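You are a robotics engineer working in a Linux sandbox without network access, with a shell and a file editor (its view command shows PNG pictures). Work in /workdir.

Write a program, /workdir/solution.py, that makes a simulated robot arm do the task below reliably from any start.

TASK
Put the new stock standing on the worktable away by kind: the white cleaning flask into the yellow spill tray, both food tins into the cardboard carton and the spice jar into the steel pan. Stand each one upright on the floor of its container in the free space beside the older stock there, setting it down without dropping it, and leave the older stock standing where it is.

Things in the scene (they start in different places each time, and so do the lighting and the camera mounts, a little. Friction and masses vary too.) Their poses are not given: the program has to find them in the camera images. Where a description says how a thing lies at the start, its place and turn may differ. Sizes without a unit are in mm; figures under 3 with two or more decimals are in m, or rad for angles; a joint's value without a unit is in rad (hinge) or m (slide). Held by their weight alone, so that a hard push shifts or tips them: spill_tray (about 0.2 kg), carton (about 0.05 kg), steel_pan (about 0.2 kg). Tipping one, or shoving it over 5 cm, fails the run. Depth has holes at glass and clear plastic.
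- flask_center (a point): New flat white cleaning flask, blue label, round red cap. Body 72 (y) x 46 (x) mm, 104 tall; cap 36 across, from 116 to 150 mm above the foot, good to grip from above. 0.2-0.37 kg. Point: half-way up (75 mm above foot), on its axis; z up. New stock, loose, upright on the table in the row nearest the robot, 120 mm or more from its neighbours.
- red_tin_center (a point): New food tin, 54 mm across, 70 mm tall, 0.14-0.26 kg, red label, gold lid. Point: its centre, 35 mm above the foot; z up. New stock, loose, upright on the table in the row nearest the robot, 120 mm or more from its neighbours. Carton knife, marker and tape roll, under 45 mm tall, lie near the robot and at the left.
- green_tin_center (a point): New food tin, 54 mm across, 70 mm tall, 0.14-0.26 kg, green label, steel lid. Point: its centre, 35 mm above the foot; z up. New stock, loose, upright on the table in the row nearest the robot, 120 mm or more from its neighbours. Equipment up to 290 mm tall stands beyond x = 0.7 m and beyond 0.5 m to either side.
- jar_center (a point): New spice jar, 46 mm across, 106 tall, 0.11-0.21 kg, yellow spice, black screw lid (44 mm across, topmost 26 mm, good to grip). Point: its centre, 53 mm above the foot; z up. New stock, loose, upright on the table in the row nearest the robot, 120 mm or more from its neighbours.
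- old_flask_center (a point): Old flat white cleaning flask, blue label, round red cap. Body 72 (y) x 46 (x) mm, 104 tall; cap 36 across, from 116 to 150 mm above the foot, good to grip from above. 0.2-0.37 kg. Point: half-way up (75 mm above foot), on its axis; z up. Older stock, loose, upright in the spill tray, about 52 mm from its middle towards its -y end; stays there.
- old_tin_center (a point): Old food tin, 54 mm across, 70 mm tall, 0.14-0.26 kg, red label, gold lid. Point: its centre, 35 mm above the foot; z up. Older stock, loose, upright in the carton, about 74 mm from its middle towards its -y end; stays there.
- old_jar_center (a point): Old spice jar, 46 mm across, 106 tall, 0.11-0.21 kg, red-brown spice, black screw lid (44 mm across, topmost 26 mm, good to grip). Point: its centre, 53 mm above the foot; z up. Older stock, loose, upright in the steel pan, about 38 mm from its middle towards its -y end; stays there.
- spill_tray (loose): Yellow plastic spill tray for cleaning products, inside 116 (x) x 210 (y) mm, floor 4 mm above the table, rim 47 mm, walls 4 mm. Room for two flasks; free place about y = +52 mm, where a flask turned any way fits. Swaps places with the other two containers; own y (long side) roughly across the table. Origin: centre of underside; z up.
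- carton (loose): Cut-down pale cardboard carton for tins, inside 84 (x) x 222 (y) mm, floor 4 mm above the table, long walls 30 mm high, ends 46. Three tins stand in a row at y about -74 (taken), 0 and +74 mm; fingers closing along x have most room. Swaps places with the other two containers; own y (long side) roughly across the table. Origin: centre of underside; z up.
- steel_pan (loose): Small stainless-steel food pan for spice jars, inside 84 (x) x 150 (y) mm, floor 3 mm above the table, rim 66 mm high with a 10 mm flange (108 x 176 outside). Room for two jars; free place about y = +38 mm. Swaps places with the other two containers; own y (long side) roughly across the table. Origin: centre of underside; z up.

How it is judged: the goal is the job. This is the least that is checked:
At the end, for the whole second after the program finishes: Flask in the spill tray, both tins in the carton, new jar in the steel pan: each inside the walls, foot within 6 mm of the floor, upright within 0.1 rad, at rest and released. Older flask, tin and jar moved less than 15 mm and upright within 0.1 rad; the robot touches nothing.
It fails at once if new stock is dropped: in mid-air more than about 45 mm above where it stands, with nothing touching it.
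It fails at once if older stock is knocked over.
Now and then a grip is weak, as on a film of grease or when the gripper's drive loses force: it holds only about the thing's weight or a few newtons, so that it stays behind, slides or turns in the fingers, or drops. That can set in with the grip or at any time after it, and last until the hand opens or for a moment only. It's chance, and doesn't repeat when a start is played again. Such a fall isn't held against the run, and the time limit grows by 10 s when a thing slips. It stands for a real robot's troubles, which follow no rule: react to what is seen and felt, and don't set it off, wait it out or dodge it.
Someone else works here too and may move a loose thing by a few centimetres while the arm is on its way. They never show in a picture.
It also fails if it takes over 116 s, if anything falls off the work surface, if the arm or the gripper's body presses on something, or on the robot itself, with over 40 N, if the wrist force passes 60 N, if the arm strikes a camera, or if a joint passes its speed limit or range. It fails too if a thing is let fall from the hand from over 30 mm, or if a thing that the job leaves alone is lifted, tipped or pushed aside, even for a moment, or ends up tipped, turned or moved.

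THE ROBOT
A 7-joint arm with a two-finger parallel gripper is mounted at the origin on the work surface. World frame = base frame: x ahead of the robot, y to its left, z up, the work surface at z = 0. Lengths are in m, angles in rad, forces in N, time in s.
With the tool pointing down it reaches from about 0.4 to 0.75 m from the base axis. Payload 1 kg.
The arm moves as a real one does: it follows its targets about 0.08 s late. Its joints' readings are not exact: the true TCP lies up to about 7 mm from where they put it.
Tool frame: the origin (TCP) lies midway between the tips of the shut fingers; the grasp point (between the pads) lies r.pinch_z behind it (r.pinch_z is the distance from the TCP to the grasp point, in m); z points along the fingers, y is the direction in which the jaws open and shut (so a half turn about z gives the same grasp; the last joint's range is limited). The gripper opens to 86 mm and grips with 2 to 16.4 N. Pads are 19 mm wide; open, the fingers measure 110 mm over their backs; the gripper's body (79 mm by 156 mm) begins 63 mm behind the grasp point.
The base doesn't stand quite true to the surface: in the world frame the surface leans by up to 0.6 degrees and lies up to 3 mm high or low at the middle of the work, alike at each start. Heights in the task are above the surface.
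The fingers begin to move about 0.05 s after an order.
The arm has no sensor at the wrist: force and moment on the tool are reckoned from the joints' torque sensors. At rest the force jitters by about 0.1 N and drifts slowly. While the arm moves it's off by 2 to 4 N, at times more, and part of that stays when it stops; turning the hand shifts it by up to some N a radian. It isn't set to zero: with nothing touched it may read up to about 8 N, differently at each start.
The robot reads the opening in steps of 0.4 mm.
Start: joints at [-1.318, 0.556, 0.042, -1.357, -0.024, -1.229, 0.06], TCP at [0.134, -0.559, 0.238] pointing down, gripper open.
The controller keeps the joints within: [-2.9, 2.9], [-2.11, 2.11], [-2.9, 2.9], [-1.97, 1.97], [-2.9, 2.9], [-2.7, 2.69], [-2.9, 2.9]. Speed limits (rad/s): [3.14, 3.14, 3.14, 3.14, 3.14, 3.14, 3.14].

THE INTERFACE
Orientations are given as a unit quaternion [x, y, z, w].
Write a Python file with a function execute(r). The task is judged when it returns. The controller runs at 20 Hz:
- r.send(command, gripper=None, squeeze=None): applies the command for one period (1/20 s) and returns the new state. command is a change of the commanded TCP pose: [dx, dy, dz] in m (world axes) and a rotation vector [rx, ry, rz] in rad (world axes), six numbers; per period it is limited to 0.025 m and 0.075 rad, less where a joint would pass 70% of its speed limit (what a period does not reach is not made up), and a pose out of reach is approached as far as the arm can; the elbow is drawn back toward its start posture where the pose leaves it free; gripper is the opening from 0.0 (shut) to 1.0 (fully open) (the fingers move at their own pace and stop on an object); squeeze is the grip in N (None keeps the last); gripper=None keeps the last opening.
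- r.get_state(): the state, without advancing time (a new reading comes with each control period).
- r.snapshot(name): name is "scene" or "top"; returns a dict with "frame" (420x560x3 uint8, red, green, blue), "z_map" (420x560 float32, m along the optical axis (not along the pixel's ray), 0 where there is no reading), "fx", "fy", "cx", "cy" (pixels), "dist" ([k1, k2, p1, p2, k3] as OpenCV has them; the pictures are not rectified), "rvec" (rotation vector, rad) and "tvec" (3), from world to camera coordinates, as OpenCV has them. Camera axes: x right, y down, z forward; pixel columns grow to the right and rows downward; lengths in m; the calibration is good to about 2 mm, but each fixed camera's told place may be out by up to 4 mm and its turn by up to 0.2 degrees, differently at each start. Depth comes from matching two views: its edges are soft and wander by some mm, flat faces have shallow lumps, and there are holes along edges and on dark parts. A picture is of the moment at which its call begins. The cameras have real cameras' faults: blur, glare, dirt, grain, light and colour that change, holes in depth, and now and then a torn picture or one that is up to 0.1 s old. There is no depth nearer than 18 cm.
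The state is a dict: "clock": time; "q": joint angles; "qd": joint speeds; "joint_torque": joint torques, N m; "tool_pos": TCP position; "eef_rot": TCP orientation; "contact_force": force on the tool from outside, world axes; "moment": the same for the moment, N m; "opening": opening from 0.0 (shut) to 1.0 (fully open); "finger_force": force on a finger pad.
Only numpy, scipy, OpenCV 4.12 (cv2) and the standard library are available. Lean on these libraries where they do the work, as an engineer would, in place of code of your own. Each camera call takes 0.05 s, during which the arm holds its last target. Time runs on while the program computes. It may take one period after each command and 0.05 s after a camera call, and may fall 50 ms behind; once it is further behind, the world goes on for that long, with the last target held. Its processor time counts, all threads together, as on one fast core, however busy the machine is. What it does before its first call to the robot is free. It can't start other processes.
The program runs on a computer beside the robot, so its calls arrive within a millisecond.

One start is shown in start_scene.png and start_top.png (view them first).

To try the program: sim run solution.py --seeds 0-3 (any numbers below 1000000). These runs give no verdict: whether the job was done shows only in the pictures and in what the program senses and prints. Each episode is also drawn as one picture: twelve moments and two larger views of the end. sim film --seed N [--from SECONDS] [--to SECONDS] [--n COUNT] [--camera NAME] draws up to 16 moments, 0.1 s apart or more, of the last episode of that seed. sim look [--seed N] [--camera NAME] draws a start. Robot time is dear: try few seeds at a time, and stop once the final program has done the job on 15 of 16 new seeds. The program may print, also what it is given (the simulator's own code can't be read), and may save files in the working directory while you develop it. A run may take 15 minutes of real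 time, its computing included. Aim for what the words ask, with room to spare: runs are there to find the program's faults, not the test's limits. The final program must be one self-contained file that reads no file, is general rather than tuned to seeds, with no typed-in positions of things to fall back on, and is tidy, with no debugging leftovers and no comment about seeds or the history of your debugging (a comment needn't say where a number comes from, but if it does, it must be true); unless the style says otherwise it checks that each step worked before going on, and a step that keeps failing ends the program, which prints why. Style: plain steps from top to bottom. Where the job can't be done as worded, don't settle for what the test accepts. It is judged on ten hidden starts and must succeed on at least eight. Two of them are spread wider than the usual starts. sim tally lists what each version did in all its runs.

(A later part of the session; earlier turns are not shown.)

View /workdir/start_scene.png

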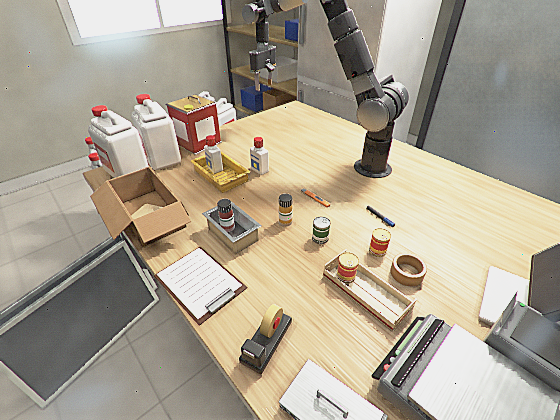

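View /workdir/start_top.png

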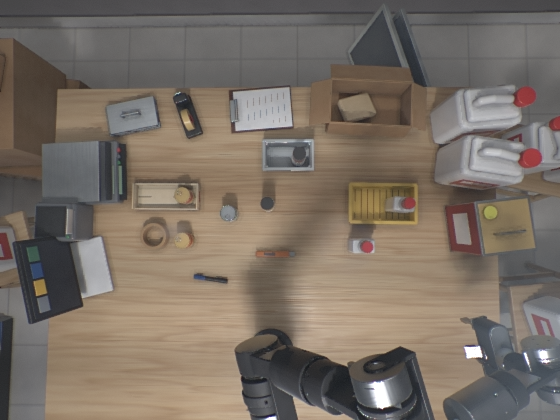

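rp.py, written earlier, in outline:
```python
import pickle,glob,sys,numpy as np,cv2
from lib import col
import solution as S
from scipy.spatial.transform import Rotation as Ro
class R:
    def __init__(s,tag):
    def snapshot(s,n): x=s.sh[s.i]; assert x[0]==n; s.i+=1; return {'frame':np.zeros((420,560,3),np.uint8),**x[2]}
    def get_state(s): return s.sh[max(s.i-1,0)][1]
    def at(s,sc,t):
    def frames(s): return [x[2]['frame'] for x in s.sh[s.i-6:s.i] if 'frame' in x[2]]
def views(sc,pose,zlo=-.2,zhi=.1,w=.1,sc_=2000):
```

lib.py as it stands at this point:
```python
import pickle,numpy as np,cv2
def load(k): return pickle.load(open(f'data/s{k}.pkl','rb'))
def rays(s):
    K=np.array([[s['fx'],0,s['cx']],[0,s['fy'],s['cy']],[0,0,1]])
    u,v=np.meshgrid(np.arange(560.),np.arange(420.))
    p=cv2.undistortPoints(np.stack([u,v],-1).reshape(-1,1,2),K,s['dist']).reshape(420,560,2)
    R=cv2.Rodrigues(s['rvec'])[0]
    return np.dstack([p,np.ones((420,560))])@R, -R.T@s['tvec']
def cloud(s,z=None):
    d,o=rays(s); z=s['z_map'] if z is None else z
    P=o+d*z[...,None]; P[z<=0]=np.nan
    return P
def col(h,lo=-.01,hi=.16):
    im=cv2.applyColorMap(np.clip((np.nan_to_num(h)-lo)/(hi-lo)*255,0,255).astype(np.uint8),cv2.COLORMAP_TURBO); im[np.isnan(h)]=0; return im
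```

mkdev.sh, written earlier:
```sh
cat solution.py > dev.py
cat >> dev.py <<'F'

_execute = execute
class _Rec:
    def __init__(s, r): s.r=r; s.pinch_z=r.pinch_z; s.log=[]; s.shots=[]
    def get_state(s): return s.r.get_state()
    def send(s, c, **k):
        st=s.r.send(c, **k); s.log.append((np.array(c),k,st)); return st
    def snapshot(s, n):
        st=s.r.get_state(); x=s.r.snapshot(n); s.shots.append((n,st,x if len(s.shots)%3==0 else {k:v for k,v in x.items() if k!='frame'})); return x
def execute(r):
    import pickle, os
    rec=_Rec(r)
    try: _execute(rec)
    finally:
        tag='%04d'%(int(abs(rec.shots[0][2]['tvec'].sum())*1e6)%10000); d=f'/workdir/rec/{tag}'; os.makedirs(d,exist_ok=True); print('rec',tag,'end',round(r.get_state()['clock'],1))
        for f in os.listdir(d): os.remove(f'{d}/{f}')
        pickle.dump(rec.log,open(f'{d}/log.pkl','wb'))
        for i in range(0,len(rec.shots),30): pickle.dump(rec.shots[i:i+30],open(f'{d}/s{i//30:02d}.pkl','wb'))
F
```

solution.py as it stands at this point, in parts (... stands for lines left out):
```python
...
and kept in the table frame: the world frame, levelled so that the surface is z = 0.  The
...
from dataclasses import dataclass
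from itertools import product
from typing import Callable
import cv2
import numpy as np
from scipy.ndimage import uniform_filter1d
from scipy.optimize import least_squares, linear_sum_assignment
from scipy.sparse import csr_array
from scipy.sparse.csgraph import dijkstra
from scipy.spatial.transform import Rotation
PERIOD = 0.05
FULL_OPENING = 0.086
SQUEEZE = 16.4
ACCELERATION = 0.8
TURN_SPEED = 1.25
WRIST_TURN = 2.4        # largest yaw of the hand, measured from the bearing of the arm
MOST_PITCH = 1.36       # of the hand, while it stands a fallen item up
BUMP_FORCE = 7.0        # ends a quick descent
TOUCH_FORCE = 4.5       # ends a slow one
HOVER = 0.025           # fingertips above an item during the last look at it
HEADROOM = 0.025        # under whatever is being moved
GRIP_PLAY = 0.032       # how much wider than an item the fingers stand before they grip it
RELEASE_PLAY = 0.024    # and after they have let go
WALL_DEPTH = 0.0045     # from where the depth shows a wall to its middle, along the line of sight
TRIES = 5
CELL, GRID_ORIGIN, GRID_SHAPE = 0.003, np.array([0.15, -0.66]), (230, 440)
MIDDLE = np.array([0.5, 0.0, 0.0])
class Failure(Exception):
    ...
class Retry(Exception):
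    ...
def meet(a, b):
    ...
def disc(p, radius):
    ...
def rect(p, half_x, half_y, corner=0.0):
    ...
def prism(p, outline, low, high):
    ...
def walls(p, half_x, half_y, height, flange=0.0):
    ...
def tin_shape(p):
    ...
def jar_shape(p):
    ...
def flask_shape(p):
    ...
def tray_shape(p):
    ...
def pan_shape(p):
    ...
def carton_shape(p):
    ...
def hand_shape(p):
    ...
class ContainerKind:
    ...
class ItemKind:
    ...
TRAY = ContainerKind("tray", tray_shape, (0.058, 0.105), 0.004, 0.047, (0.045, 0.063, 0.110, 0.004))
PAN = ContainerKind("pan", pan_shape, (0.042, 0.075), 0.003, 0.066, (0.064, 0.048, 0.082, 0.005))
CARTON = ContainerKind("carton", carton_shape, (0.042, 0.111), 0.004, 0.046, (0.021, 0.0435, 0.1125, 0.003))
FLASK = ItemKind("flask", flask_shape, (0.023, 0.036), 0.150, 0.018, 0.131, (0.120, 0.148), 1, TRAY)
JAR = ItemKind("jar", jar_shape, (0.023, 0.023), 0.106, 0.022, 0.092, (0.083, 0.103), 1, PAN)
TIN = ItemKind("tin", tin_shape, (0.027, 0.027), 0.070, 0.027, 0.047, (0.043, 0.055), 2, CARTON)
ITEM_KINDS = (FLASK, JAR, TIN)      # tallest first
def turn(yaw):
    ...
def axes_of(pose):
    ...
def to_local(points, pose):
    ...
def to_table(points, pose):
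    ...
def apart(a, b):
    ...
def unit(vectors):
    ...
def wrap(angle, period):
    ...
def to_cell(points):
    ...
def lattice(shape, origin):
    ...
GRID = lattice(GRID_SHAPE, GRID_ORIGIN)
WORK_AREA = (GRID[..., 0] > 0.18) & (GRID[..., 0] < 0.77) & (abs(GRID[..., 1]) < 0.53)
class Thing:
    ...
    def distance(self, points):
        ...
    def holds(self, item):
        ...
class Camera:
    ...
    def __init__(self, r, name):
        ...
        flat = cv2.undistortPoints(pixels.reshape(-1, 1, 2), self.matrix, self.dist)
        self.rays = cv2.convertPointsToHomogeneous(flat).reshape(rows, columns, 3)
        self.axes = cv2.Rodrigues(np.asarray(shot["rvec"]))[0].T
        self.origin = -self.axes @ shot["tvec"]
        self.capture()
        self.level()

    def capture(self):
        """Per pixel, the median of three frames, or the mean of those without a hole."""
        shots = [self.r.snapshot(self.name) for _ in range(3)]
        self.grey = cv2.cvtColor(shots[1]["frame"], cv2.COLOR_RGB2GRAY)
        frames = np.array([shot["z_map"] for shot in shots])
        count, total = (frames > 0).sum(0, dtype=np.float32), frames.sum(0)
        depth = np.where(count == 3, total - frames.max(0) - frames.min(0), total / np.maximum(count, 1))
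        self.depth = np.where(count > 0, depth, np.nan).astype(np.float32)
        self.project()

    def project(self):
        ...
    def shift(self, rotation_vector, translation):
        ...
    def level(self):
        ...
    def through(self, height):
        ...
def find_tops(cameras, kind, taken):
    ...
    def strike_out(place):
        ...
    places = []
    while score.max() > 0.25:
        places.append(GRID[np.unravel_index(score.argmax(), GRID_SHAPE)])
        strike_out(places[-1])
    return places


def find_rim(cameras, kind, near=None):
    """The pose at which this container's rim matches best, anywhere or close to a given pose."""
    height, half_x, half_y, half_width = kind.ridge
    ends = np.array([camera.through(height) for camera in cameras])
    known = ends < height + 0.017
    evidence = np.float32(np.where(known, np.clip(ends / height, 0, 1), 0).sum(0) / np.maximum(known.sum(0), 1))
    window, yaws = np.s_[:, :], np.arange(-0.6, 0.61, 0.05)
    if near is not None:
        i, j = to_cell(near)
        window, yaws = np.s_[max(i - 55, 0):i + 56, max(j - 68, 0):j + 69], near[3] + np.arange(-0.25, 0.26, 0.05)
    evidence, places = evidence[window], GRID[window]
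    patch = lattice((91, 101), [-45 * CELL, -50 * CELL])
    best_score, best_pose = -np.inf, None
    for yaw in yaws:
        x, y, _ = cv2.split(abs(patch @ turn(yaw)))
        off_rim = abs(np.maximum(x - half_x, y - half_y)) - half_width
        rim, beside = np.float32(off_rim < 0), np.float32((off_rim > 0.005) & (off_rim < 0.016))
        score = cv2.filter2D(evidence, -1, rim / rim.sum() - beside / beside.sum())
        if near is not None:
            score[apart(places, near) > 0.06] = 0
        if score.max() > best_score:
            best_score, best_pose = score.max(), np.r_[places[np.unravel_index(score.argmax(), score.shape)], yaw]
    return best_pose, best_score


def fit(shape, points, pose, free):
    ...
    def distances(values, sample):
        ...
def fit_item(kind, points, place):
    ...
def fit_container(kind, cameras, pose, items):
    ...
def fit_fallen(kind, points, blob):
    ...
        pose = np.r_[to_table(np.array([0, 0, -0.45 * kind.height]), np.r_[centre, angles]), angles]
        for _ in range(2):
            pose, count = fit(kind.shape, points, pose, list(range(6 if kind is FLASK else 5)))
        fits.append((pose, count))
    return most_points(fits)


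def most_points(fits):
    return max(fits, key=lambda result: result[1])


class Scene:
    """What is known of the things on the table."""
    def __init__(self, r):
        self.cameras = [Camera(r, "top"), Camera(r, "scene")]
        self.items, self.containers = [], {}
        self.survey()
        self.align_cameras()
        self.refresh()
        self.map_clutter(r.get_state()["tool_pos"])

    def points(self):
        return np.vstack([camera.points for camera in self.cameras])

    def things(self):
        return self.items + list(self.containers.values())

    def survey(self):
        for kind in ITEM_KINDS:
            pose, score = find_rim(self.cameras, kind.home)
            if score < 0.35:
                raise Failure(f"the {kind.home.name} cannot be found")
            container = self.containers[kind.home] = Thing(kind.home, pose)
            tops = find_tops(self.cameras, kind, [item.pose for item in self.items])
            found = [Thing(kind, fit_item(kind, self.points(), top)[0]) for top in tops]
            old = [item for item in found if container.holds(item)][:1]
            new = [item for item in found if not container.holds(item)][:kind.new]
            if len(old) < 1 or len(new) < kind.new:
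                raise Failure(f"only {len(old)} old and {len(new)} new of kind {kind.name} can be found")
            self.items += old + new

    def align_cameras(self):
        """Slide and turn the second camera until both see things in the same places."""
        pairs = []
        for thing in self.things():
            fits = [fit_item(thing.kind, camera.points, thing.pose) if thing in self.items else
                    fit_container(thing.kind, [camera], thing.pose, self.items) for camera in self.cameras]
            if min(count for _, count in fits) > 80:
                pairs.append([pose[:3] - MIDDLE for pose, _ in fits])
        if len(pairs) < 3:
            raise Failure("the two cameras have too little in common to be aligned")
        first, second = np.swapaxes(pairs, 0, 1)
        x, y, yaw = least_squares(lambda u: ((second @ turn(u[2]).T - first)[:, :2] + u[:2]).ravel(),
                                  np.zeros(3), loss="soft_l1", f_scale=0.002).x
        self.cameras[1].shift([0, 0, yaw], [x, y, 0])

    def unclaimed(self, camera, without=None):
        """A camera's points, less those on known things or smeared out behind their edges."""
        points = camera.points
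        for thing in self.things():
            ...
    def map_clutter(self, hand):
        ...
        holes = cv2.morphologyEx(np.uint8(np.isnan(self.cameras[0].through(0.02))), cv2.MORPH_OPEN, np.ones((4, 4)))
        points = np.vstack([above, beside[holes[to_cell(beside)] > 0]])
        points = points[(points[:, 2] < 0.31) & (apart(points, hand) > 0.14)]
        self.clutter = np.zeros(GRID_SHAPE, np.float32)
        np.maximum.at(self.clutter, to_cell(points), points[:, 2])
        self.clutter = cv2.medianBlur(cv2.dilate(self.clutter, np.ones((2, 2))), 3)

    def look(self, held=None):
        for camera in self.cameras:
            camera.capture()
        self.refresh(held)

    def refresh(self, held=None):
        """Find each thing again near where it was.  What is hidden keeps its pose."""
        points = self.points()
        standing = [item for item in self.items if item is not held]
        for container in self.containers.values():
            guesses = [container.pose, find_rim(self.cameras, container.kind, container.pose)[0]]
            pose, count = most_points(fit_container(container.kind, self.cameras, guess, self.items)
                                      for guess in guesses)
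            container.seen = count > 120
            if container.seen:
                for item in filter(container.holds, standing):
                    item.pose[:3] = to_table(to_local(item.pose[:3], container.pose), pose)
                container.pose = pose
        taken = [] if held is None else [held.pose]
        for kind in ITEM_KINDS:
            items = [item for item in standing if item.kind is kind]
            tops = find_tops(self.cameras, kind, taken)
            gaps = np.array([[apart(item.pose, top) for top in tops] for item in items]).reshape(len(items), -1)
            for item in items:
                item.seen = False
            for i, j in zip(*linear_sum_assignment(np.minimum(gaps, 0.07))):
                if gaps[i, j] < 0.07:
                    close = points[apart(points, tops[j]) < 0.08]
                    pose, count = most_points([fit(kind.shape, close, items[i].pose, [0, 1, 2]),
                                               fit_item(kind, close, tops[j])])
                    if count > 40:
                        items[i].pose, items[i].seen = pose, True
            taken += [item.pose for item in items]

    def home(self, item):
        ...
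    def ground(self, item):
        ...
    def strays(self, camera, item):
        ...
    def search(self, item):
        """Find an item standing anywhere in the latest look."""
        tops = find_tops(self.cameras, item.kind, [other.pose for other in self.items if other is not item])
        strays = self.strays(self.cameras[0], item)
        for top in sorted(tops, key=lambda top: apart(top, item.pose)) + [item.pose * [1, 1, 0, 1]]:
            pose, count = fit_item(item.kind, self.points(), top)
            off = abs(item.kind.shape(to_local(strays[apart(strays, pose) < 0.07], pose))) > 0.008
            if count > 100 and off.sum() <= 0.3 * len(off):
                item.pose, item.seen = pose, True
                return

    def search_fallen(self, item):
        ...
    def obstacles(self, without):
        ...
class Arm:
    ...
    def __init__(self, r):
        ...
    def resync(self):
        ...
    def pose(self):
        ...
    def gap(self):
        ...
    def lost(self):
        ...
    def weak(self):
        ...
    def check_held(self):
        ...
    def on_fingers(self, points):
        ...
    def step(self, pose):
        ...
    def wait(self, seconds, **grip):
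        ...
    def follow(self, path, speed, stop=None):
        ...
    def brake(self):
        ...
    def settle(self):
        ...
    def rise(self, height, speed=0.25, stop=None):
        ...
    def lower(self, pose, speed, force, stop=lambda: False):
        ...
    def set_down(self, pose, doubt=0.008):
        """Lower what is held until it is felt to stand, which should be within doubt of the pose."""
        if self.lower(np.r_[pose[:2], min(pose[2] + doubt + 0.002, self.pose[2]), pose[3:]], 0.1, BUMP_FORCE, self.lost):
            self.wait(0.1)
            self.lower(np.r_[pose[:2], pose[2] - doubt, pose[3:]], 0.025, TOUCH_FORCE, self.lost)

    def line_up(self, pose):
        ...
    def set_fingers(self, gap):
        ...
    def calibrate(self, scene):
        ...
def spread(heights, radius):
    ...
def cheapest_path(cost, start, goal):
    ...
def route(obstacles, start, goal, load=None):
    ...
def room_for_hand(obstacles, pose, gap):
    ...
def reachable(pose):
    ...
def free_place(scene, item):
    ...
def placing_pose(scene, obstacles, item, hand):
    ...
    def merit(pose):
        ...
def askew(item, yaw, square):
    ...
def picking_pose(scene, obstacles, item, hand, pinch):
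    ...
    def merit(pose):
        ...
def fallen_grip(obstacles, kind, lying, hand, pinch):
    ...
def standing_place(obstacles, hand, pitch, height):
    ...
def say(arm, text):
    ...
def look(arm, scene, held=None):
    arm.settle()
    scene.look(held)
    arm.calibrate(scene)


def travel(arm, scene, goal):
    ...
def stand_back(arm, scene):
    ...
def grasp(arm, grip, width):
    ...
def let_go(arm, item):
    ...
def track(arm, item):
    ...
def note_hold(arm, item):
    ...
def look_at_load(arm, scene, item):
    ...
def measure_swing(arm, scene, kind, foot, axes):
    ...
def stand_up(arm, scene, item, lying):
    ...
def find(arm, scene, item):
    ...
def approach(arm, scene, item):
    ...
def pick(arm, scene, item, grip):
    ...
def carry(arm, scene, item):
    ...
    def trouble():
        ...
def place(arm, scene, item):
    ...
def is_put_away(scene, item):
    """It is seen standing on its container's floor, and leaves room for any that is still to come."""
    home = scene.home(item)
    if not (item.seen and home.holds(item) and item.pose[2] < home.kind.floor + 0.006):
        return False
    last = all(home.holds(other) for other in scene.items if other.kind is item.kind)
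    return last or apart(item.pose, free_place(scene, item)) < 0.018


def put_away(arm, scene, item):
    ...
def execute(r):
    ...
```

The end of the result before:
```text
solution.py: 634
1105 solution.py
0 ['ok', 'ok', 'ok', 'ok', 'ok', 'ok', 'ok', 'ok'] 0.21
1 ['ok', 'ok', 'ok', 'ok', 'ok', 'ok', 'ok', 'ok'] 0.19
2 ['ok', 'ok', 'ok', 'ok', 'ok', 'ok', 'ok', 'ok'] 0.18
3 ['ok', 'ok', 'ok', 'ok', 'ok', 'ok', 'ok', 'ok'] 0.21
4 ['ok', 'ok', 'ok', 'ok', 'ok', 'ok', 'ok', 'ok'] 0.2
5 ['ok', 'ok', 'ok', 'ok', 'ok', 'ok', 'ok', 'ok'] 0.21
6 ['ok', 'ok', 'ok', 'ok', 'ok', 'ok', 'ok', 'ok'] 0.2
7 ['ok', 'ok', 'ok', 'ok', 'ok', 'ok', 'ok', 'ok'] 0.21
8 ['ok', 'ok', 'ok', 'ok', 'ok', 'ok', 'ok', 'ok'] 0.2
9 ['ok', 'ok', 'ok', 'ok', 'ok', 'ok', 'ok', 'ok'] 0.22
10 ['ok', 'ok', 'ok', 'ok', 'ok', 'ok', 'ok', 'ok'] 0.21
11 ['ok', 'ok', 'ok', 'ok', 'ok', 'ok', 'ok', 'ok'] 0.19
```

```bash
cd /workdir; python3 - <<'E'
s=open('solution.py').read()
a='''        if self.lower(np.r_[pose[:2], min(pose[2] + doubt + 0.002, self.pose[2]), pose[3:]], 0.1, BUMP_FORCE, self.lost):
'''
b='''        almost = np.r_[pose[:2], min(pose[2] + doubt + 0.002, self.pose[2]), pose[3:]]
        if self.lower(almost, 0.1, BUMP_FORCE, self.lost):
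'''
assert a in s; open('solution.py','w').write(s.replace(a,b))
E
cat > mkdrop.sh <<'E'
sh mkdev.sh; cp dev.py drop.py
cat >> drop.py <<'F'

_carry=carry; _send=_Rec.send; _D={'n':None,'done':set(),'plan':None}
def carry(arm,scene,item):
    if _D['plan'] is None:
        tag='%04d'%(int(abs(arm.r.shots[0][2]['tvec'].sum())*1e6)%10000)
        _D['plan']={'8782':{'flask':'drop','jar':'weak'}}.get(tag,{'flask':'weak','tin':'lay'}); print('plan',_D['plan'])
    what=_D['plan'].pop(item.kind.name,None)
    if what=='lay':
        p=arm.pose; arm.rise(.2); yaw=np.arctan2(p[1],p[0])+1.57*np.sign(p[3]-np.arctan2(p[1],p[0]))
        s=standing_place(scene.obstacles(item),arm.pose,1.15,.045); arm.follow([np.r_[s[:2],.2,s[3]]],.2); arm.follow([np.r_[s[:2],.2,s[3],1.15]],.2); arm.wait(.2)
        arm.set_down(np.r_[s[:2],.045,s[3],1.15],.02); item.pose[:2]=s[:2]; arm.set_fingers(.086); arm.wait(.3); arm.rise(.15); arm.follow([np.r_[s[:2],.15,s[3]]],.2); raise Retry('LAID DOWN')
    if what: _D.update(n=20,w=arm.width,what=what)
    _carry(arm,scene,item)
def send(s,c,**k):
    if _D['n'] is not None:
        _D['n']-=1
        if _D['n']==0: st=s.r.get_state(); print('INJECT',_D['what'],round(st['clock'],2),np.round(st['tool_pos'],3)); k={'gripper':(_D['w']+.001)/.086} if _D['what']=='drop' else {'squeeze':2.5}
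        if _D['n']==-4:
            if not k and _D['what']=='drop': k={'gripper':0.}
            _D['n']=None
    return _send(s,c,**k)
_Rec.send=send
_su=stand_up
def stand_up(arm,scene,item,lying): print('lying',np.round(lying,3),np.round(axes_of(lying)[:,2],2)); _su(arm,scene,item,lying)
F
E
sh mkdrop.sh; time sim run drop.py --seeds 11,14,15
```

```text
seed 11: ran (76.03 s, 4.58 s of it while the program computed)
  peaks (forces smoothed over 0.04 s; joint_speed as a share of its limit): {'wrist_N': 8.71, 'joint_speed': 0.33}
  printed:
    plan {'flask': 'drop', 'jar': 'weak'}
    INJECT drop 7.97 [ 0.512 -0.026  0.17 ]
      8.3 s  flask: it slipped out of the fingers
     21.2 s  the flask stands in the tray
    INJECT weak 26.98 [0.478 0.054 0.121]
     28.4 s  jar: the grip became weak
     40.0 s  the jar stands in the pan
     50.9 s  the tin stands in the carton
     57.0 s  tin: the grip is weak; it slid 16 mm in the fingers
     72.0 s  the tin stands in the carton
     74.6 s  all new stock is put away; 3 of 3 older items are seen standing, within 1 mm of where they were
    rec 8782 end 74.6
seed 14: ran (90.23 s, 4.48 s of it while the program computed)
  peaks (forces smoothed over 0.04 s; joint_speed as a share of its limit): {'wrist_N': 9.22, 'joint_speed': 0.45}
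  printed:
    plan {'flask': 'weak', 'tin': 'lay'}
    INJECT weak 7.99 [ 0.479 -0.031  0.197]
     13.0 s  the flask stands in the tray
     24.6 s  the jar stands in the pan
     40.5 s  tin: LAID DOWN
     43.4 s  the tin has fallen over
    lying [ 0.379 -0.122  0.025 -1.945  1.578  0.   ] [-0.37 -0.93 -0.01]
     74.6 s  the tin stands in the carton
     85.8 s  the tin stands in the carton
     88.8 s  all new stock is put away; 3 of 3 older items are seen standing, within 1 mm of where they were
    rec 3892 end 88.8
seed 15: ran (112.39 s, 5.79 s of it while the program computed)
  peaks (forces smoothed over 0.04 s; joint_speed as a share of its limit): {'wrist_N': 8.77, 'joint_speed': 0.41}
  printed:
    plan {'flask': 'weak', 'tin': 'lay'}
    INJECT weak 7.24 [ 0.405 -0.322  0.16 ]
      8.7 s  flask: the grip became weak
     23.1 s  the flask stands in the tray
     34.9 s  the jar stands in the pan
     51.1 s  tin: LAID DOWN
     58.9 s  the tin has fallen over
    lying [ 0.43  -0.237  0.023 -2.122  1.524  0.   ] [-0.52 -0.85  0.05]
     78.0 s  the tin has been moved
     83.3 s  tin: the grip is weak; it slid 17 mm in the fingers
     96.1 s  the tin stands in the carton
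    108.1 s  the tin stands in the carton
    110.9 s  all new stock is put away; 3 of 3 older items are seen standing, within 2 mm of where they were
    rec 6585 end 110.9
seed 11 drawn, picture: /workdir/pics/film_43_11.png
seed 14 drawn, picture: /workdir/pics/film_43_14.png
seed 15 drawn, picture: /workdir/pics/film_43_15.png
3 run

real	4m50.644s
user	0m0.041s
sys	0m0.025s
```

```bash
cd /workdir; cat > v.py <<'E'
from rp import *
np.set_printoptions(precision=3)
ims=[]
for tag,tl in (('3892',39),('6585',49.6)):
    log=pickle.load(open(f'rec/{tag}/log.pkl','rb'))
    st=min((s for _,_,s in log if abs(s['clock']-tl+3)<6),key=lambda s:-Ro.from_quat(s['eef_rot']).as_matrix()[2,2]); print(tag,'true top direction',-Ro.from_quat(st['eef_rot']).as_matrix()[:,2],st['tool_pos'])
    r=R(tag); sc=S.Scene(r); print([i.pose for i in sc.items if i.kind is S.TIN])
    if tag=='6585':
      for t in (51.6,54):
        p=r.at(sc,t); print(r.get_state()['clock'],p,[(x,*S.fit_item(S.TIN,sc.points(),x)) for x in S.find_tops(sc.cameras,S.TIN,[])]); ims.append(crop(r,sc,p*[1,1,0,1]+[0,0,.06,0],45))
    r.at(sc,999); ims.append(crop(r,sc,sc.containers[S.CARTON].pose+[0,0,.03,0],45))
cv2.imwrite('pics/v.png',np.hstack(ims))
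E
python3 v.py
```

View /workdir/pics/v.png

```text
3892 true top direction [-0.34  -0.851  0.4  ] [ 0.369 -0.149  0.042]
[array([ 0.576, -0.463, -0.   ,  0.   ]), array([ 0.448,  0.124, -0.003,  0.   ]), array([ 0.486, -0.213, -0.003,  0.   ])]
6585 true top direction [-0.487 -0.775  0.403] [ 0.414 -0.261  0.041]
[array([ 0.615, -0.409, -0.   ,  0.   ]), array([ 0.435, -0.141, -0.001,  0.   ]), array([ 0.451,  0.008, -0.002,  0.   ])]
51.5333 [ 0.411 -0.26   0.154 -2.132] [(array([ 0.615, -0.405,  0.   ]), array([ 0.616, -0.409,  0.   ,  0.   ]), 508), (array([ 0.441, -0.135,  0.   ]), array([ 0.436, -0.141, -0.003,  0.   ]), 491)]
53.8583 [ 0.408  0.099  0.241 -2.129] [(array([ 0.615, -0.405,  0.   ]), array([ 0.616, -0.409, -0.   ,  0.   ]), 514), (array([ 0.438, -0.138,  0.   ]), array([ 0.436, -0.141, -0.002,  0.   ]), 478), (array([ 0.582, -0.045,  0.   ]), array([ 0.58 , -0.054,  0.015,  0.   ]), 233)]
```

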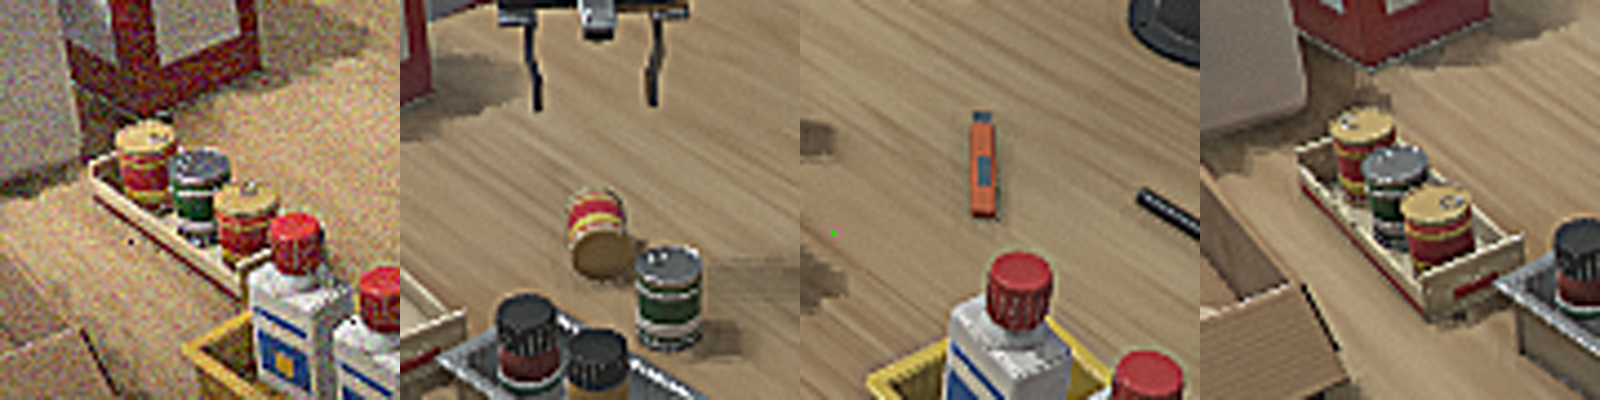

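```bash
cd /workdir; python3 - <<'E'
s=open('solution.py').read()
def rep(a,b):
    global s
    assert s.count(a)==1,(a,s.count(a)); s=s.replace(a,b)
rep("if count > 100 and off.sum()","if count > 100 and on_ground(pose) and off.sum()")
rep("                    if count > 40:","                    if count > 40 and on_ground(pose):")
rep("def most_points(",'''def on_ground(pose):
    """Whether an upright fit has its foot at the height of the table or of a container's floor."""
    return -0.008 < pose[2] < 0.010


def most_points(''')
rep("    if not (item.seen and home.holds(item) and item.pose[2] < home.kind.floor + 0.006):","    if not (item.seen and home.holds(item)):")
open('solution.py','w').write(s)
E
time sim run solution.py --seeds 100-107
```

```text
seed 100: ran (52.71 s, 3.31 s of it while the program computed)
  peaks (forces smoothed over 0.04 s; joint_speed as a share of its limit): {'wrist_N': 9.35, 'joint_speed': 0.46}
  printed:
     13.4 s  the flask stands in the tray
     24.6 s  the jar stands in the pan
     37.1 s  the tin stands in the carton
     48.6 s  the tin stands in the carton
     51.4 s  all new stock is put away; 3 of 3 older items are seen standing, within 1 mm of where they were
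seed 101: ran (53.99 s, 3.24 s of it while the program computed)
  peaks (forces smoothed over 0.04 s; joint_speed as a share of its limit): {'wrist_N': 10.18, 'joint_speed': 0.35}
  printed:
     12.8 s  the flask stands in the tray
     25.2 s  the jar stands in the pan
     37.9 s  the tin stands in the carton
     50.1 s  the tin stands in the carton
     52.7 s  all new stock is put away; 3 of 3 older items are seen standing, within 1 mm of where they were
seed 102: ran (56.46 s, 3.26 s of it while the program computed)
  peaks (forces smoothed over 0.04 s; joint_speed as a share of its limit): {'wrist_N': 8.07, 'joint_speed': 0.43}; upsets: ['flask was moved 26 mm at 2.1 s']
  printed:
      3.7 s  the flask has been moved
     15.1 s  the flask stands in the tray
     28.5 s  the jar stands in the pan
     40.7 s  the tin stands in the carton
     52.5 s  the tin stands in the carton
     55.2 s  all new stock is put away; 3 of 3 older items are seen standing, within 1 mm of where they were
seed 103: ran (55.72 s, 3.02 s of it while the program computed)
  peaks (forces smoothed over 0.04 s; joint_speed as a share of its limit): {'wrist_N': 9.58, 'joint_speed': 0.62}; upsets: ['flask was moved 18 mm at 2.1 s']
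  printed:
      3.6 s  the flask has been moved
     13.4 s  the flask stands in the tray
     25.7 s  the jar stands in the pan
     36.4 s  the tin stands in the carton
     51.5 s  the tin stands in the carton
     54.4 s  all new stock is put away; 3 of 3 older items are seen standing, within 1 mm of where they were
seed 104: ran (60.04 s, 3.09 s of it while the program computed)
  peaks (forces smoothed over 0.04 s; joint_speed as a share of its limit): {'wrist_N': 9.93, 'joint_speed': 0.44}
  printed:
     15.1 s  the flask stands in the tray
     28.8 s  the jar stands in the pan
     41.3 s  the tin stands in the carton
     56.0 s  the tin stands in the carton
     58.7 s  all new stock is put away; 3 of 3 older items are seen standing, within 1 mm of where they were
seed 105: ran (2.08 s, 0.38 s of it while the program computed)
  peaks (forces smoothed over 0.04 s; joint_speed as a share of its limit): {'wrist_N': 1.51, 'joint_speed': 0.01}
  printed:
    Stopped: only 0 old and 2 new of kind tin can be found
seed 106: ran (53.89 s, 3.14 s of it while the program computed)
  peaks (forces smoothed over 0.04 s; joint_speed as a share of its limit): {'wrist_N': 8.38, 'joint_speed': 0.44}
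  printed:
     14.3 s  the flask stands in the tray
     26.4 s  the jar stands in the pan
     37.6 s  the tin stands in the carton
     49.8 s  the tin stands in the carton
     52.6 s  all new stock is put away; 3 of 3 older items are seen standing, within 0 mm of where they were
seed 107: ran (55.48 s, 3.23 s of it while the program computed)
  peaks (forces smoothed over 0.04 s; joint_speed as a share of its limit): {'wrist_N': 9.04, 'joint_speed': 0.41}
  printed:
     16.1 s  the flask stands in the tray
     27.9 s  the jar stands in the pan
     39.2 s  the tin stands in the carton
     51.4 s  the tin stands in the carton
     54.2 s  all new stock is put away; 3 of 3 older items are seen standing, within 1 mm of where they were
seed 100 drawn, picture: /workdir/pics/film_51_100.png
seed 101 drawn, picture: /workdir/pics/film_51_101.png
seed 102 drawn, picture: /workdir/pics/film_51_102.png
seed 103 drawn, picture: /workdir/pics/film_51_103.png
seed 104 drawn, picture: /workdir/pics/film_51_104.png
seed 106 drawn, picture: /workdir/pics/film_51_106.png
seed 107 drawn, picture: /workdir/pics/film_51_107.png
8 run

real	5m41.492s
user	0m0.038s
sys	0m0.005s
```

```bash
cd /workdir; sh mkdev.sh; sim run dev.py --seeds 105 | tee out.txt; tag=$(grep -o 'rec [0-9]*' out.txt | cut -c5-); cat > v.py <<E
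from rp import *
np.set_printoptions(precision=3)
r=R('$tag'); cams=[S.Camera(r,'top'),S.Camera(r,'scene')]
for k in S.ITEM_KINDS: print(k.name,[S.find_rim(c,k.home) for c in (cams,cams[:1],cams[1:])],S.find_tops(cams,k,[]))
fr=[x[2]['frame'][:,:,::-1] for x in (r.sh[3],r.sh[6])]
cv2.imwrite('pics/v.png',cv2.resize(np.vstack([np.hstack(fr),np.hstack([col(c.heights) for c in cams])]),None,fx=1.6,fy=1.6))
E
python3 v.py
```

View /workdir/pics/v.png

```text
seed 105: ran (2.06 s, 0.36 s of it while the program computed)
  peaks (forces smoothed over 0.04 s; joint_speed as a share of its limit): {'wrist_N': 1.51, 'joint_speed': 0.01}
  printed:
    Stopped: only 0 old and 2 new of kind tin can be found
    rec 8866 end 0.8
1 run
flask [(array([0.654, 0.048, 0.   , 0.   ]), np.float32(0.70982814)), (array([0.657, 0.048, 0.   , 0.   ]), np.float32(0.792423)), (array([0.654, 0.045, 0.   , 0.   ]), np.float32(0.56780463))] [array([ 0.456, -0.252,  0.   ]), array([ 0.654, -0.006,  0.   ])]
jar [(array([ 0.672, -0.228,  0.   ,  0.05 ]), np.float32(0.6368291)), (array([ 0.672, -0.228,  0.   ,  0.05 ]), np.float32(0.7809122)), (array([ 0.669, -0.234,  0.   ,  0.05 ]), np.float32(0.49596965))] [array([ 0.675, -0.261,  0.   ]), array([ 0.459, -0.243,  0.   ]), array([0.654, 0.012, 0.   ]), array([0.492, 0.024, 0.   ])]
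tin [(array([0.672, 0.042, 0.   , 0.   ]), np.float32(0.36125037)), (array([0.486, 0.381, 0.   , 0.   ]), np.float32(0.5316718)), (array([0.477, 0.372, 0.   , 0.   ]), np.float32(0.5509917))] [array([0.486, 0.303, 0.   ]), array([0.438, 0.195, 0.   ]), array([ 0.438, -0.09 ,  0.   ]), array([ 0.459, -0.246,  0.   ]), array([0.654, 0.009, 0.   ]), array([ 0.675, -0.264,  0.   ])]
```

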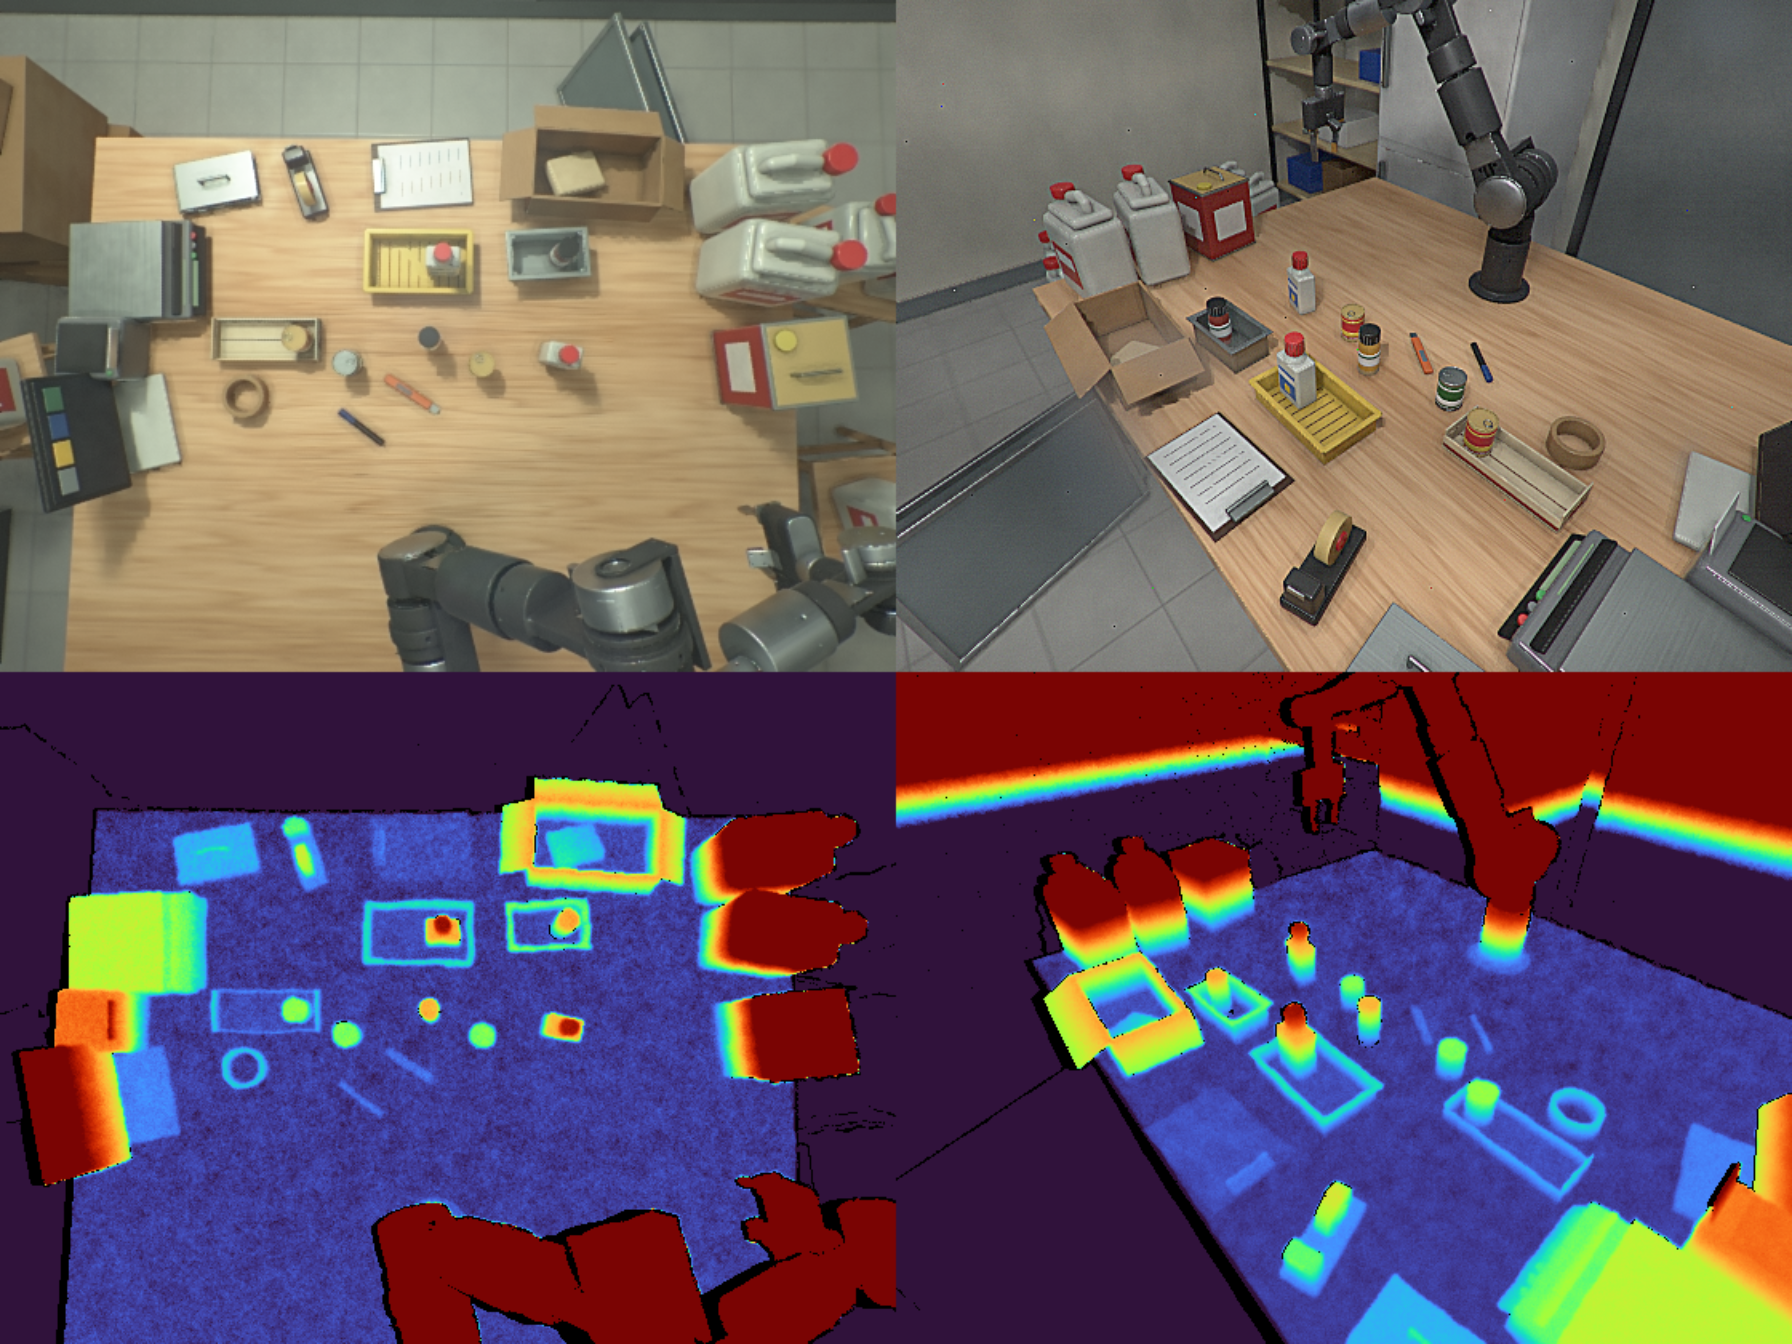

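```bash
cd /workdir; python3 - <<'E'
s=open('solution.py').read()
def sub(a,b,new):
    global s
    i=s.index(a); j=s.index(b,i) if b else len(s); s=s[:i]+new+s[j:]
def rep(a,b):
    global s
    assert s.count(a)==1,(a,s.count(a)); s=s.replace(a,b)
rep('''def find_rim(cameras, kind, near=None):
    """The pose at which this container's rim matches best, anywhere or close to a given pose."""''','''def find_rim(cameras, kind, near, most_turn):
    """The pose, close to a given one, at which this container's rim matches best, and how well."""''')
sub("    window, yaws = np.s_[:, :]","    evidence, places =",'''    i, j = to_cell(near)
    window = np.s_[max(i - 60, 0):i + 61, max(j - 68, 0):j + 69]
''')
rep("    for yaw in yaws:\n        x, y, _ = cv2.split","    for yaw in near[3] + np.arange(-most_turn, most_turn + 0.01, 0.05):\n        x, y, _ = cv2.split")
rep('''        if near is not None:
            score[apart(places, near) > 0.06] = 0
''','''        score[too_far] = 0
''')
rep("    patch = lattice((91, 101)","    too_far = apart(places, near) > 0.06\n    patch = lattice((91, 101)")
rep("find_rim(self.cameras, container.kind, container.pose)","find_rim(self.cameras, container.kind, container.pose, 0.3)")
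rep('''        self.items, self.containers = [], {}
        self.survey()
        self.align_cameras()
        self.refresh()
''','''        for tries_left in range(TRIES - 1, -1, -1):
            try:
                self.align_cameras()
                self.survey()
                break
            except Failure:
                if not tries_left:
                    raise
                self.capture()
        self.refresh()
''')
rep('''    def look(self, held=None):
        for camera in self.cameras:
            camera.capture()
        self.refresh(held)

''','')
rep("    scene.look(held)\n","    scene.capture()\n    scene.refresh(held)\n")
rep('''    def points(self):
''','''    def capture(self):
        for camera in self.cameras:
            camera.capture()

    def points(self):
''')
sub("    def survey(self)","        first, second = np.swap",'''    def align_cameras(self):
        """Slide and turn the second camera until both see the stock in the same places."""
        pairs, taken = [], []
        for kind in ITEM_KINDS:
            firsts, seconds = (find_tops([camera], kind, taken) for camera in self.cameras)
            taken += firsts
            for tops in product(firsts, seconds):
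                if apart(*tops) < 0.03:
                    fits = [fit_item(kind, camera.points, top) for camera, top in zip(self.cameras, tops)]
                    if all(count > 80 and on_ground(pose) for pose, count in fits):
                        pairs.append([pose[:3] - MIDDLE for pose, _ in fits])
        if len(pairs) < 2:
            raise Failure("the two cameras have too little in common to be aligned")
''')
rep('''        x, y, yaw = least_squares(lambda u: ((second @ turn(u[2]).T - first)[:, :2] + u[:2]).ravel(),
                                  np.zeros(3), loss="soft_l1", f_scale=0.002).x
        self.cameras[1].shift([0, 0, yaw], [x, y, 0])
''','''
        def misfit(u):      # the last term keeps the turn small where the pairs leave it open
            return np.r_[((second @ turn(u[2]).T - first)[:, :2] + u[:2]).ravel(), 0.2 * u[2]]

        x, y, yaw = least_squares(misfit, np.zeros(3), loss="soft_l1", f_scale=0.002).x
        self.cameras[1].shift([0, 0, yaw], [x, y, 0])

    def survey(self):
        """Find all stock, and each container around the older item that stands towards its -y end."""
        self.items, self.containers = [], {}
        for kind in ITEM_KINDS:
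            tops = find_tops(self.cameras, kind, [item.pose for item in self.items])
            fits = [fit_item(kind, self.points(), top) for top in tops]
            found = [Thing(kind, pose) for pose, count in fits if count > 80 and on_ground(pose)][:kind.new + 1]
            if len(found) <= kind.new:
                raise Failure(f"only {len(found)} of kind {kind.name} can be found")
            rims = [find_rim(self.cameras, kind.home, np.r_[item.pose[:2] + [0, 0.055], 0, 0], 0.6) for item in found]
            pose, score = max(rims, key=lambda rim: rim[1])
            container = self.containers[kind.home] = Thing(kind.home, pose)
            if score < 0.3 or sum(map(container.holds, found)) != 1:
                raise Failure(f"the {kind.home.name} cannot be found")
            self.items += found
''')
open('solution.py','w').write(s)
E
cat > stress.py <<'E'
import glob,os,time,pickle,sys,numpy as np,cv2
import solution as S
from lib import load
cv2.setNumThreads(1)
def sets():
    for k in range(12): d=load(k); yield f's{k}',d['top'],d['scene'],d['state']
    for f in sorted(glob.glob('rec/*/s00.pkl')):
        sh=pickle.load(open(f,'rb')); z=np.zeros((420,560,3),np.uint8)
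        yield f[4:8],[{'frame':z,**x[2]} for x in sh[:4]],[{'frame':z,**x[2]} for x in sh[4:8]],sh[0][1]
class R:
    def __init__(s,t,c,st,rng=None):
        s.d={'top':t,'scene':c}; s.st=st; s.i=0
        if rng is not None:
            for n in s.d:
                m=np.ones((420,560),np.uint8)
                for _ in range(25): cv2.circle(m,(int(rng.uniform(120,450)),int(rng.uniform(130,330))),int(rng.uniform(2,10)),0,-1)
                off=rng.uniform(-.005,.005,3)*[1,1,0]; M=cv2.Rodrigues(s.d[n][0]['rvec'])[0]
                s.d[n]=[{**x,'z_map':x['z_map']*m,'tvec':x['tvec']+M@off} for x in s.d[n]]
                if n=='top': s.off=-off
    def snapshot(s,n): s.i+=1; return s.d[n][s.i%len(s.d[n])]
    def get_state(s): return s.st
_fr=S.find_rim; log=[]
def fr(c,k,n,m):
    o=_fr(c,k,n,m)
    if m>.5: log.append((k.name,o[1]))
    return o
S.find_rim=fr
rng=np.random.default_rng(int(sys.argv[1]))
for j,(name,t,c,st) in enumerate(sets()):
    if j%4!=int(sys.argv[1]): continue
    log.clear(); t0=time.time(); ref=S.Scene(R(t,c,st)); dt=time.time()-t0
    marg={k:np.round(sorted([v for n,v in log if n==k])[::-1][:2],2).tolist() for k in('tray','pan','carton')}; out=[]
    for _ in range(5):
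        r=R(t,c,st,rng)
        try:
            sc=S.Scene(r); out.append(round(1000*max(min(S.apart(a.pose[:3]+r.off,b.pose) for b in sc.things() if b.kind is a.kind) for a in ref.things()),1))
        except S.Failure as e: out.append(str(e))
    print(name,round(dt,1),{k:[round(x,2) for x in v] for k,v in marg.items()},[float(o) if not isinstance(o,str) else o for o in out])
E
for i in 0 1 2 3; do OMP_NUM_THREADS=1 OPENBLAS_NUM_THREADS=1 python3 stress.py $i > st$i.txt 2>&1 & done; wait; cat st?.txt
```

```text
s0 1.4 {'tray': [0.72, 0.16], 'pan': [0.71, 0.18], 'carton': [0.69, 0.23]} [1.2, 0.3, 0.3, 0.5, 0.2]
s4 1.3 {'tray': [0.67, 0.15], 'pan': [0.68, 0.12], 'carton': [0.69, 0.13]} [0.1, 0.4, 0.2, 0.6, 0.9]
s8 1.3 {'tray': [0.66, 0.15], 'pan': [0.67, 0.09], 'carton': [0.66, 0.18]} [1.3, 0.8, 0.5, 0.2, 0.6]
0969 1.5 {'tray': [0.63, 0.19], 'pan': [0.7, 0.12], 'carton': [0.7, 0.25]} [0.6, 0.5, 0.5, 0.2, 0.7]
2206 1.4 {'tray': [0.68, 0.13], 'pan': [0.69, 0.25], 'carton': [0.67, 0.17]} [0.4, 0.4, 0.5, 0.2, 0.2]
6592 1.5 {'tray': [0.7, 0.16], 'pan': [0.71, 0.17], 'carton': [0.68, 0.21]} [0.1, 1.7, 0.5, 0.1, 0.4]
8993 1.5 {'tray': [0.68, 0.16], 'pan': [0.68, 0.12], 'carton': [0.7, 0.13]} [0.6, 0.4, 0.2, 0.9, 0.7]
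s1 1.4 {'tray': [0.66, 0.18], 'pan': [0.72, 0.16], 'carton': [0.62, 0.22]} [0.6, 0.6, 0.6, 0.4, 0.4]
s5 1.5 {'tray': [0.69, 0.15], 'pan': [0.74, 0.09], 'carton': [0.63, 0.26]} [0.4, 0.3, 0.4, 0.6, 0.5]
s9 1.4 {'tray': [0.63, 0.18], 'pan': [0.68, 0.09], 'carton': [0.69, 0.12]} [0.7, 0.8, 0.7, 0.9, 0.7]
1434 1.4 {'tray': [0.64, 0.18], 'pan': [0.7, 0.09], 'carton': [0.71, 0.11]} [0.7, 0.8, 0.9, 0.4, 1.0]
3207 1.4 {'tray': [0.72, 0.09], 'pan': [0.68, 0.22], 'carton': [0.6, 0.2]} [0.7, 0.2, 0.6, 0.6, 0.2]
8247 1.3 {'tray': [0.69, 0.15], 'pan': [0.73, 0.1], 'carton': [0.62, 0.27]} [0.7, 0.5, 0.2, 0.4, 0.9]
9011 1.2 {'tray': [0.65, 0.11], 'pan': [0.74, 0.14], 'carton': [0.68, 0.22]} [0.4, 0.2, 0.6, 2.5, 0.8]
s2 1.4 {'tray': [0.72, 0.17], 'pan': [0.64, 0.14], 'carton': [0.73, 0.26]} [0.2, 'only 1 of kind flask can be found', 0.6, 0.6, 0.3]
s6 1.5 {'tray': [0.71, 0.09], 'pan': [0.67, 0.21], 'carton': [0.61, 0.19]} [0.4, 0.4, 0.2, 0.5, 0.5]
s10 1.4 {'tray': [0.67, 0.11], 'pan': [0.66, 0.13], 'carton': [0.71, 0.15]} [1.8, 0.6, 'only 1 of kind flask can be found', 0.2, 0.1]
1441 1.5 {'tray': [0.69, 0.11], 'pan': [0.67, 0.13], 'carton': [0.72, 0.14]} [0.5, 0.2, 0.6, 1.2, 0.3]
3892 1.6 {'tray': [0.69, 0.13], 'pan': [0.7, 0.1], 'carton': [0.57, 0.19]} [0.3, 0.5, 0.4, 0.5, 0.3]
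8782 1.4 {'tray': [0.72, 0.22], 'pan': [0.68, 0.08], 'carton': [0.58, 0.19]} [0.7, 0.5, 0.9, 2.2, 0.5]
9724 1.4 {'tray': [0.65, 0.14], 'pan': [0.67, 0.09], 'carton': [0.66, 0.19]} [0.5, 1.0, 0.9, 0.3, 0.6]
s3 1.4 {'tray': [0.69, 0.15], 'pan': [0.64, 0.1], 'carton': [0.64, 0.22]} [1.5, 1.0, 1.6, 1.4, 0.4]
s7 1.4 {'tray': [0.62, 0.19], 'pan': [0.69, 0.12], 'carton': [0.7, 0.25]} [0.6, 0.9, 0.9, 1.0, 0.8]
s11 1.5 {'tray': [0.74, 0.22], 'pan': [0.67, 0.09], 'carton': [0.58, 0.17]} [0.7, 0.4, 0.3, 0.1, 0.4]
1500 1.3 {'tray': [0.72, 0.17], 'pan': [0.64, 0.14], 'carton': [0.73, 0.25]} [0.3, 0.2, 0.7, 0.4, 0.3]
6585 1.4 {'tray': [0.71, 0.09], 'pan': [0.65, 0.1], 'carton': [0.63, 0.2]} [0.6, 0.4, 0.3, 0.6, 0.5]
8866 1.5 {'tray': [0.71, 0.14], 'pan': [0.65, 0.11], 'carton': [0.57, 0.24]} [0.4, 0.3, 0.6, 0.2, 0.5]
```

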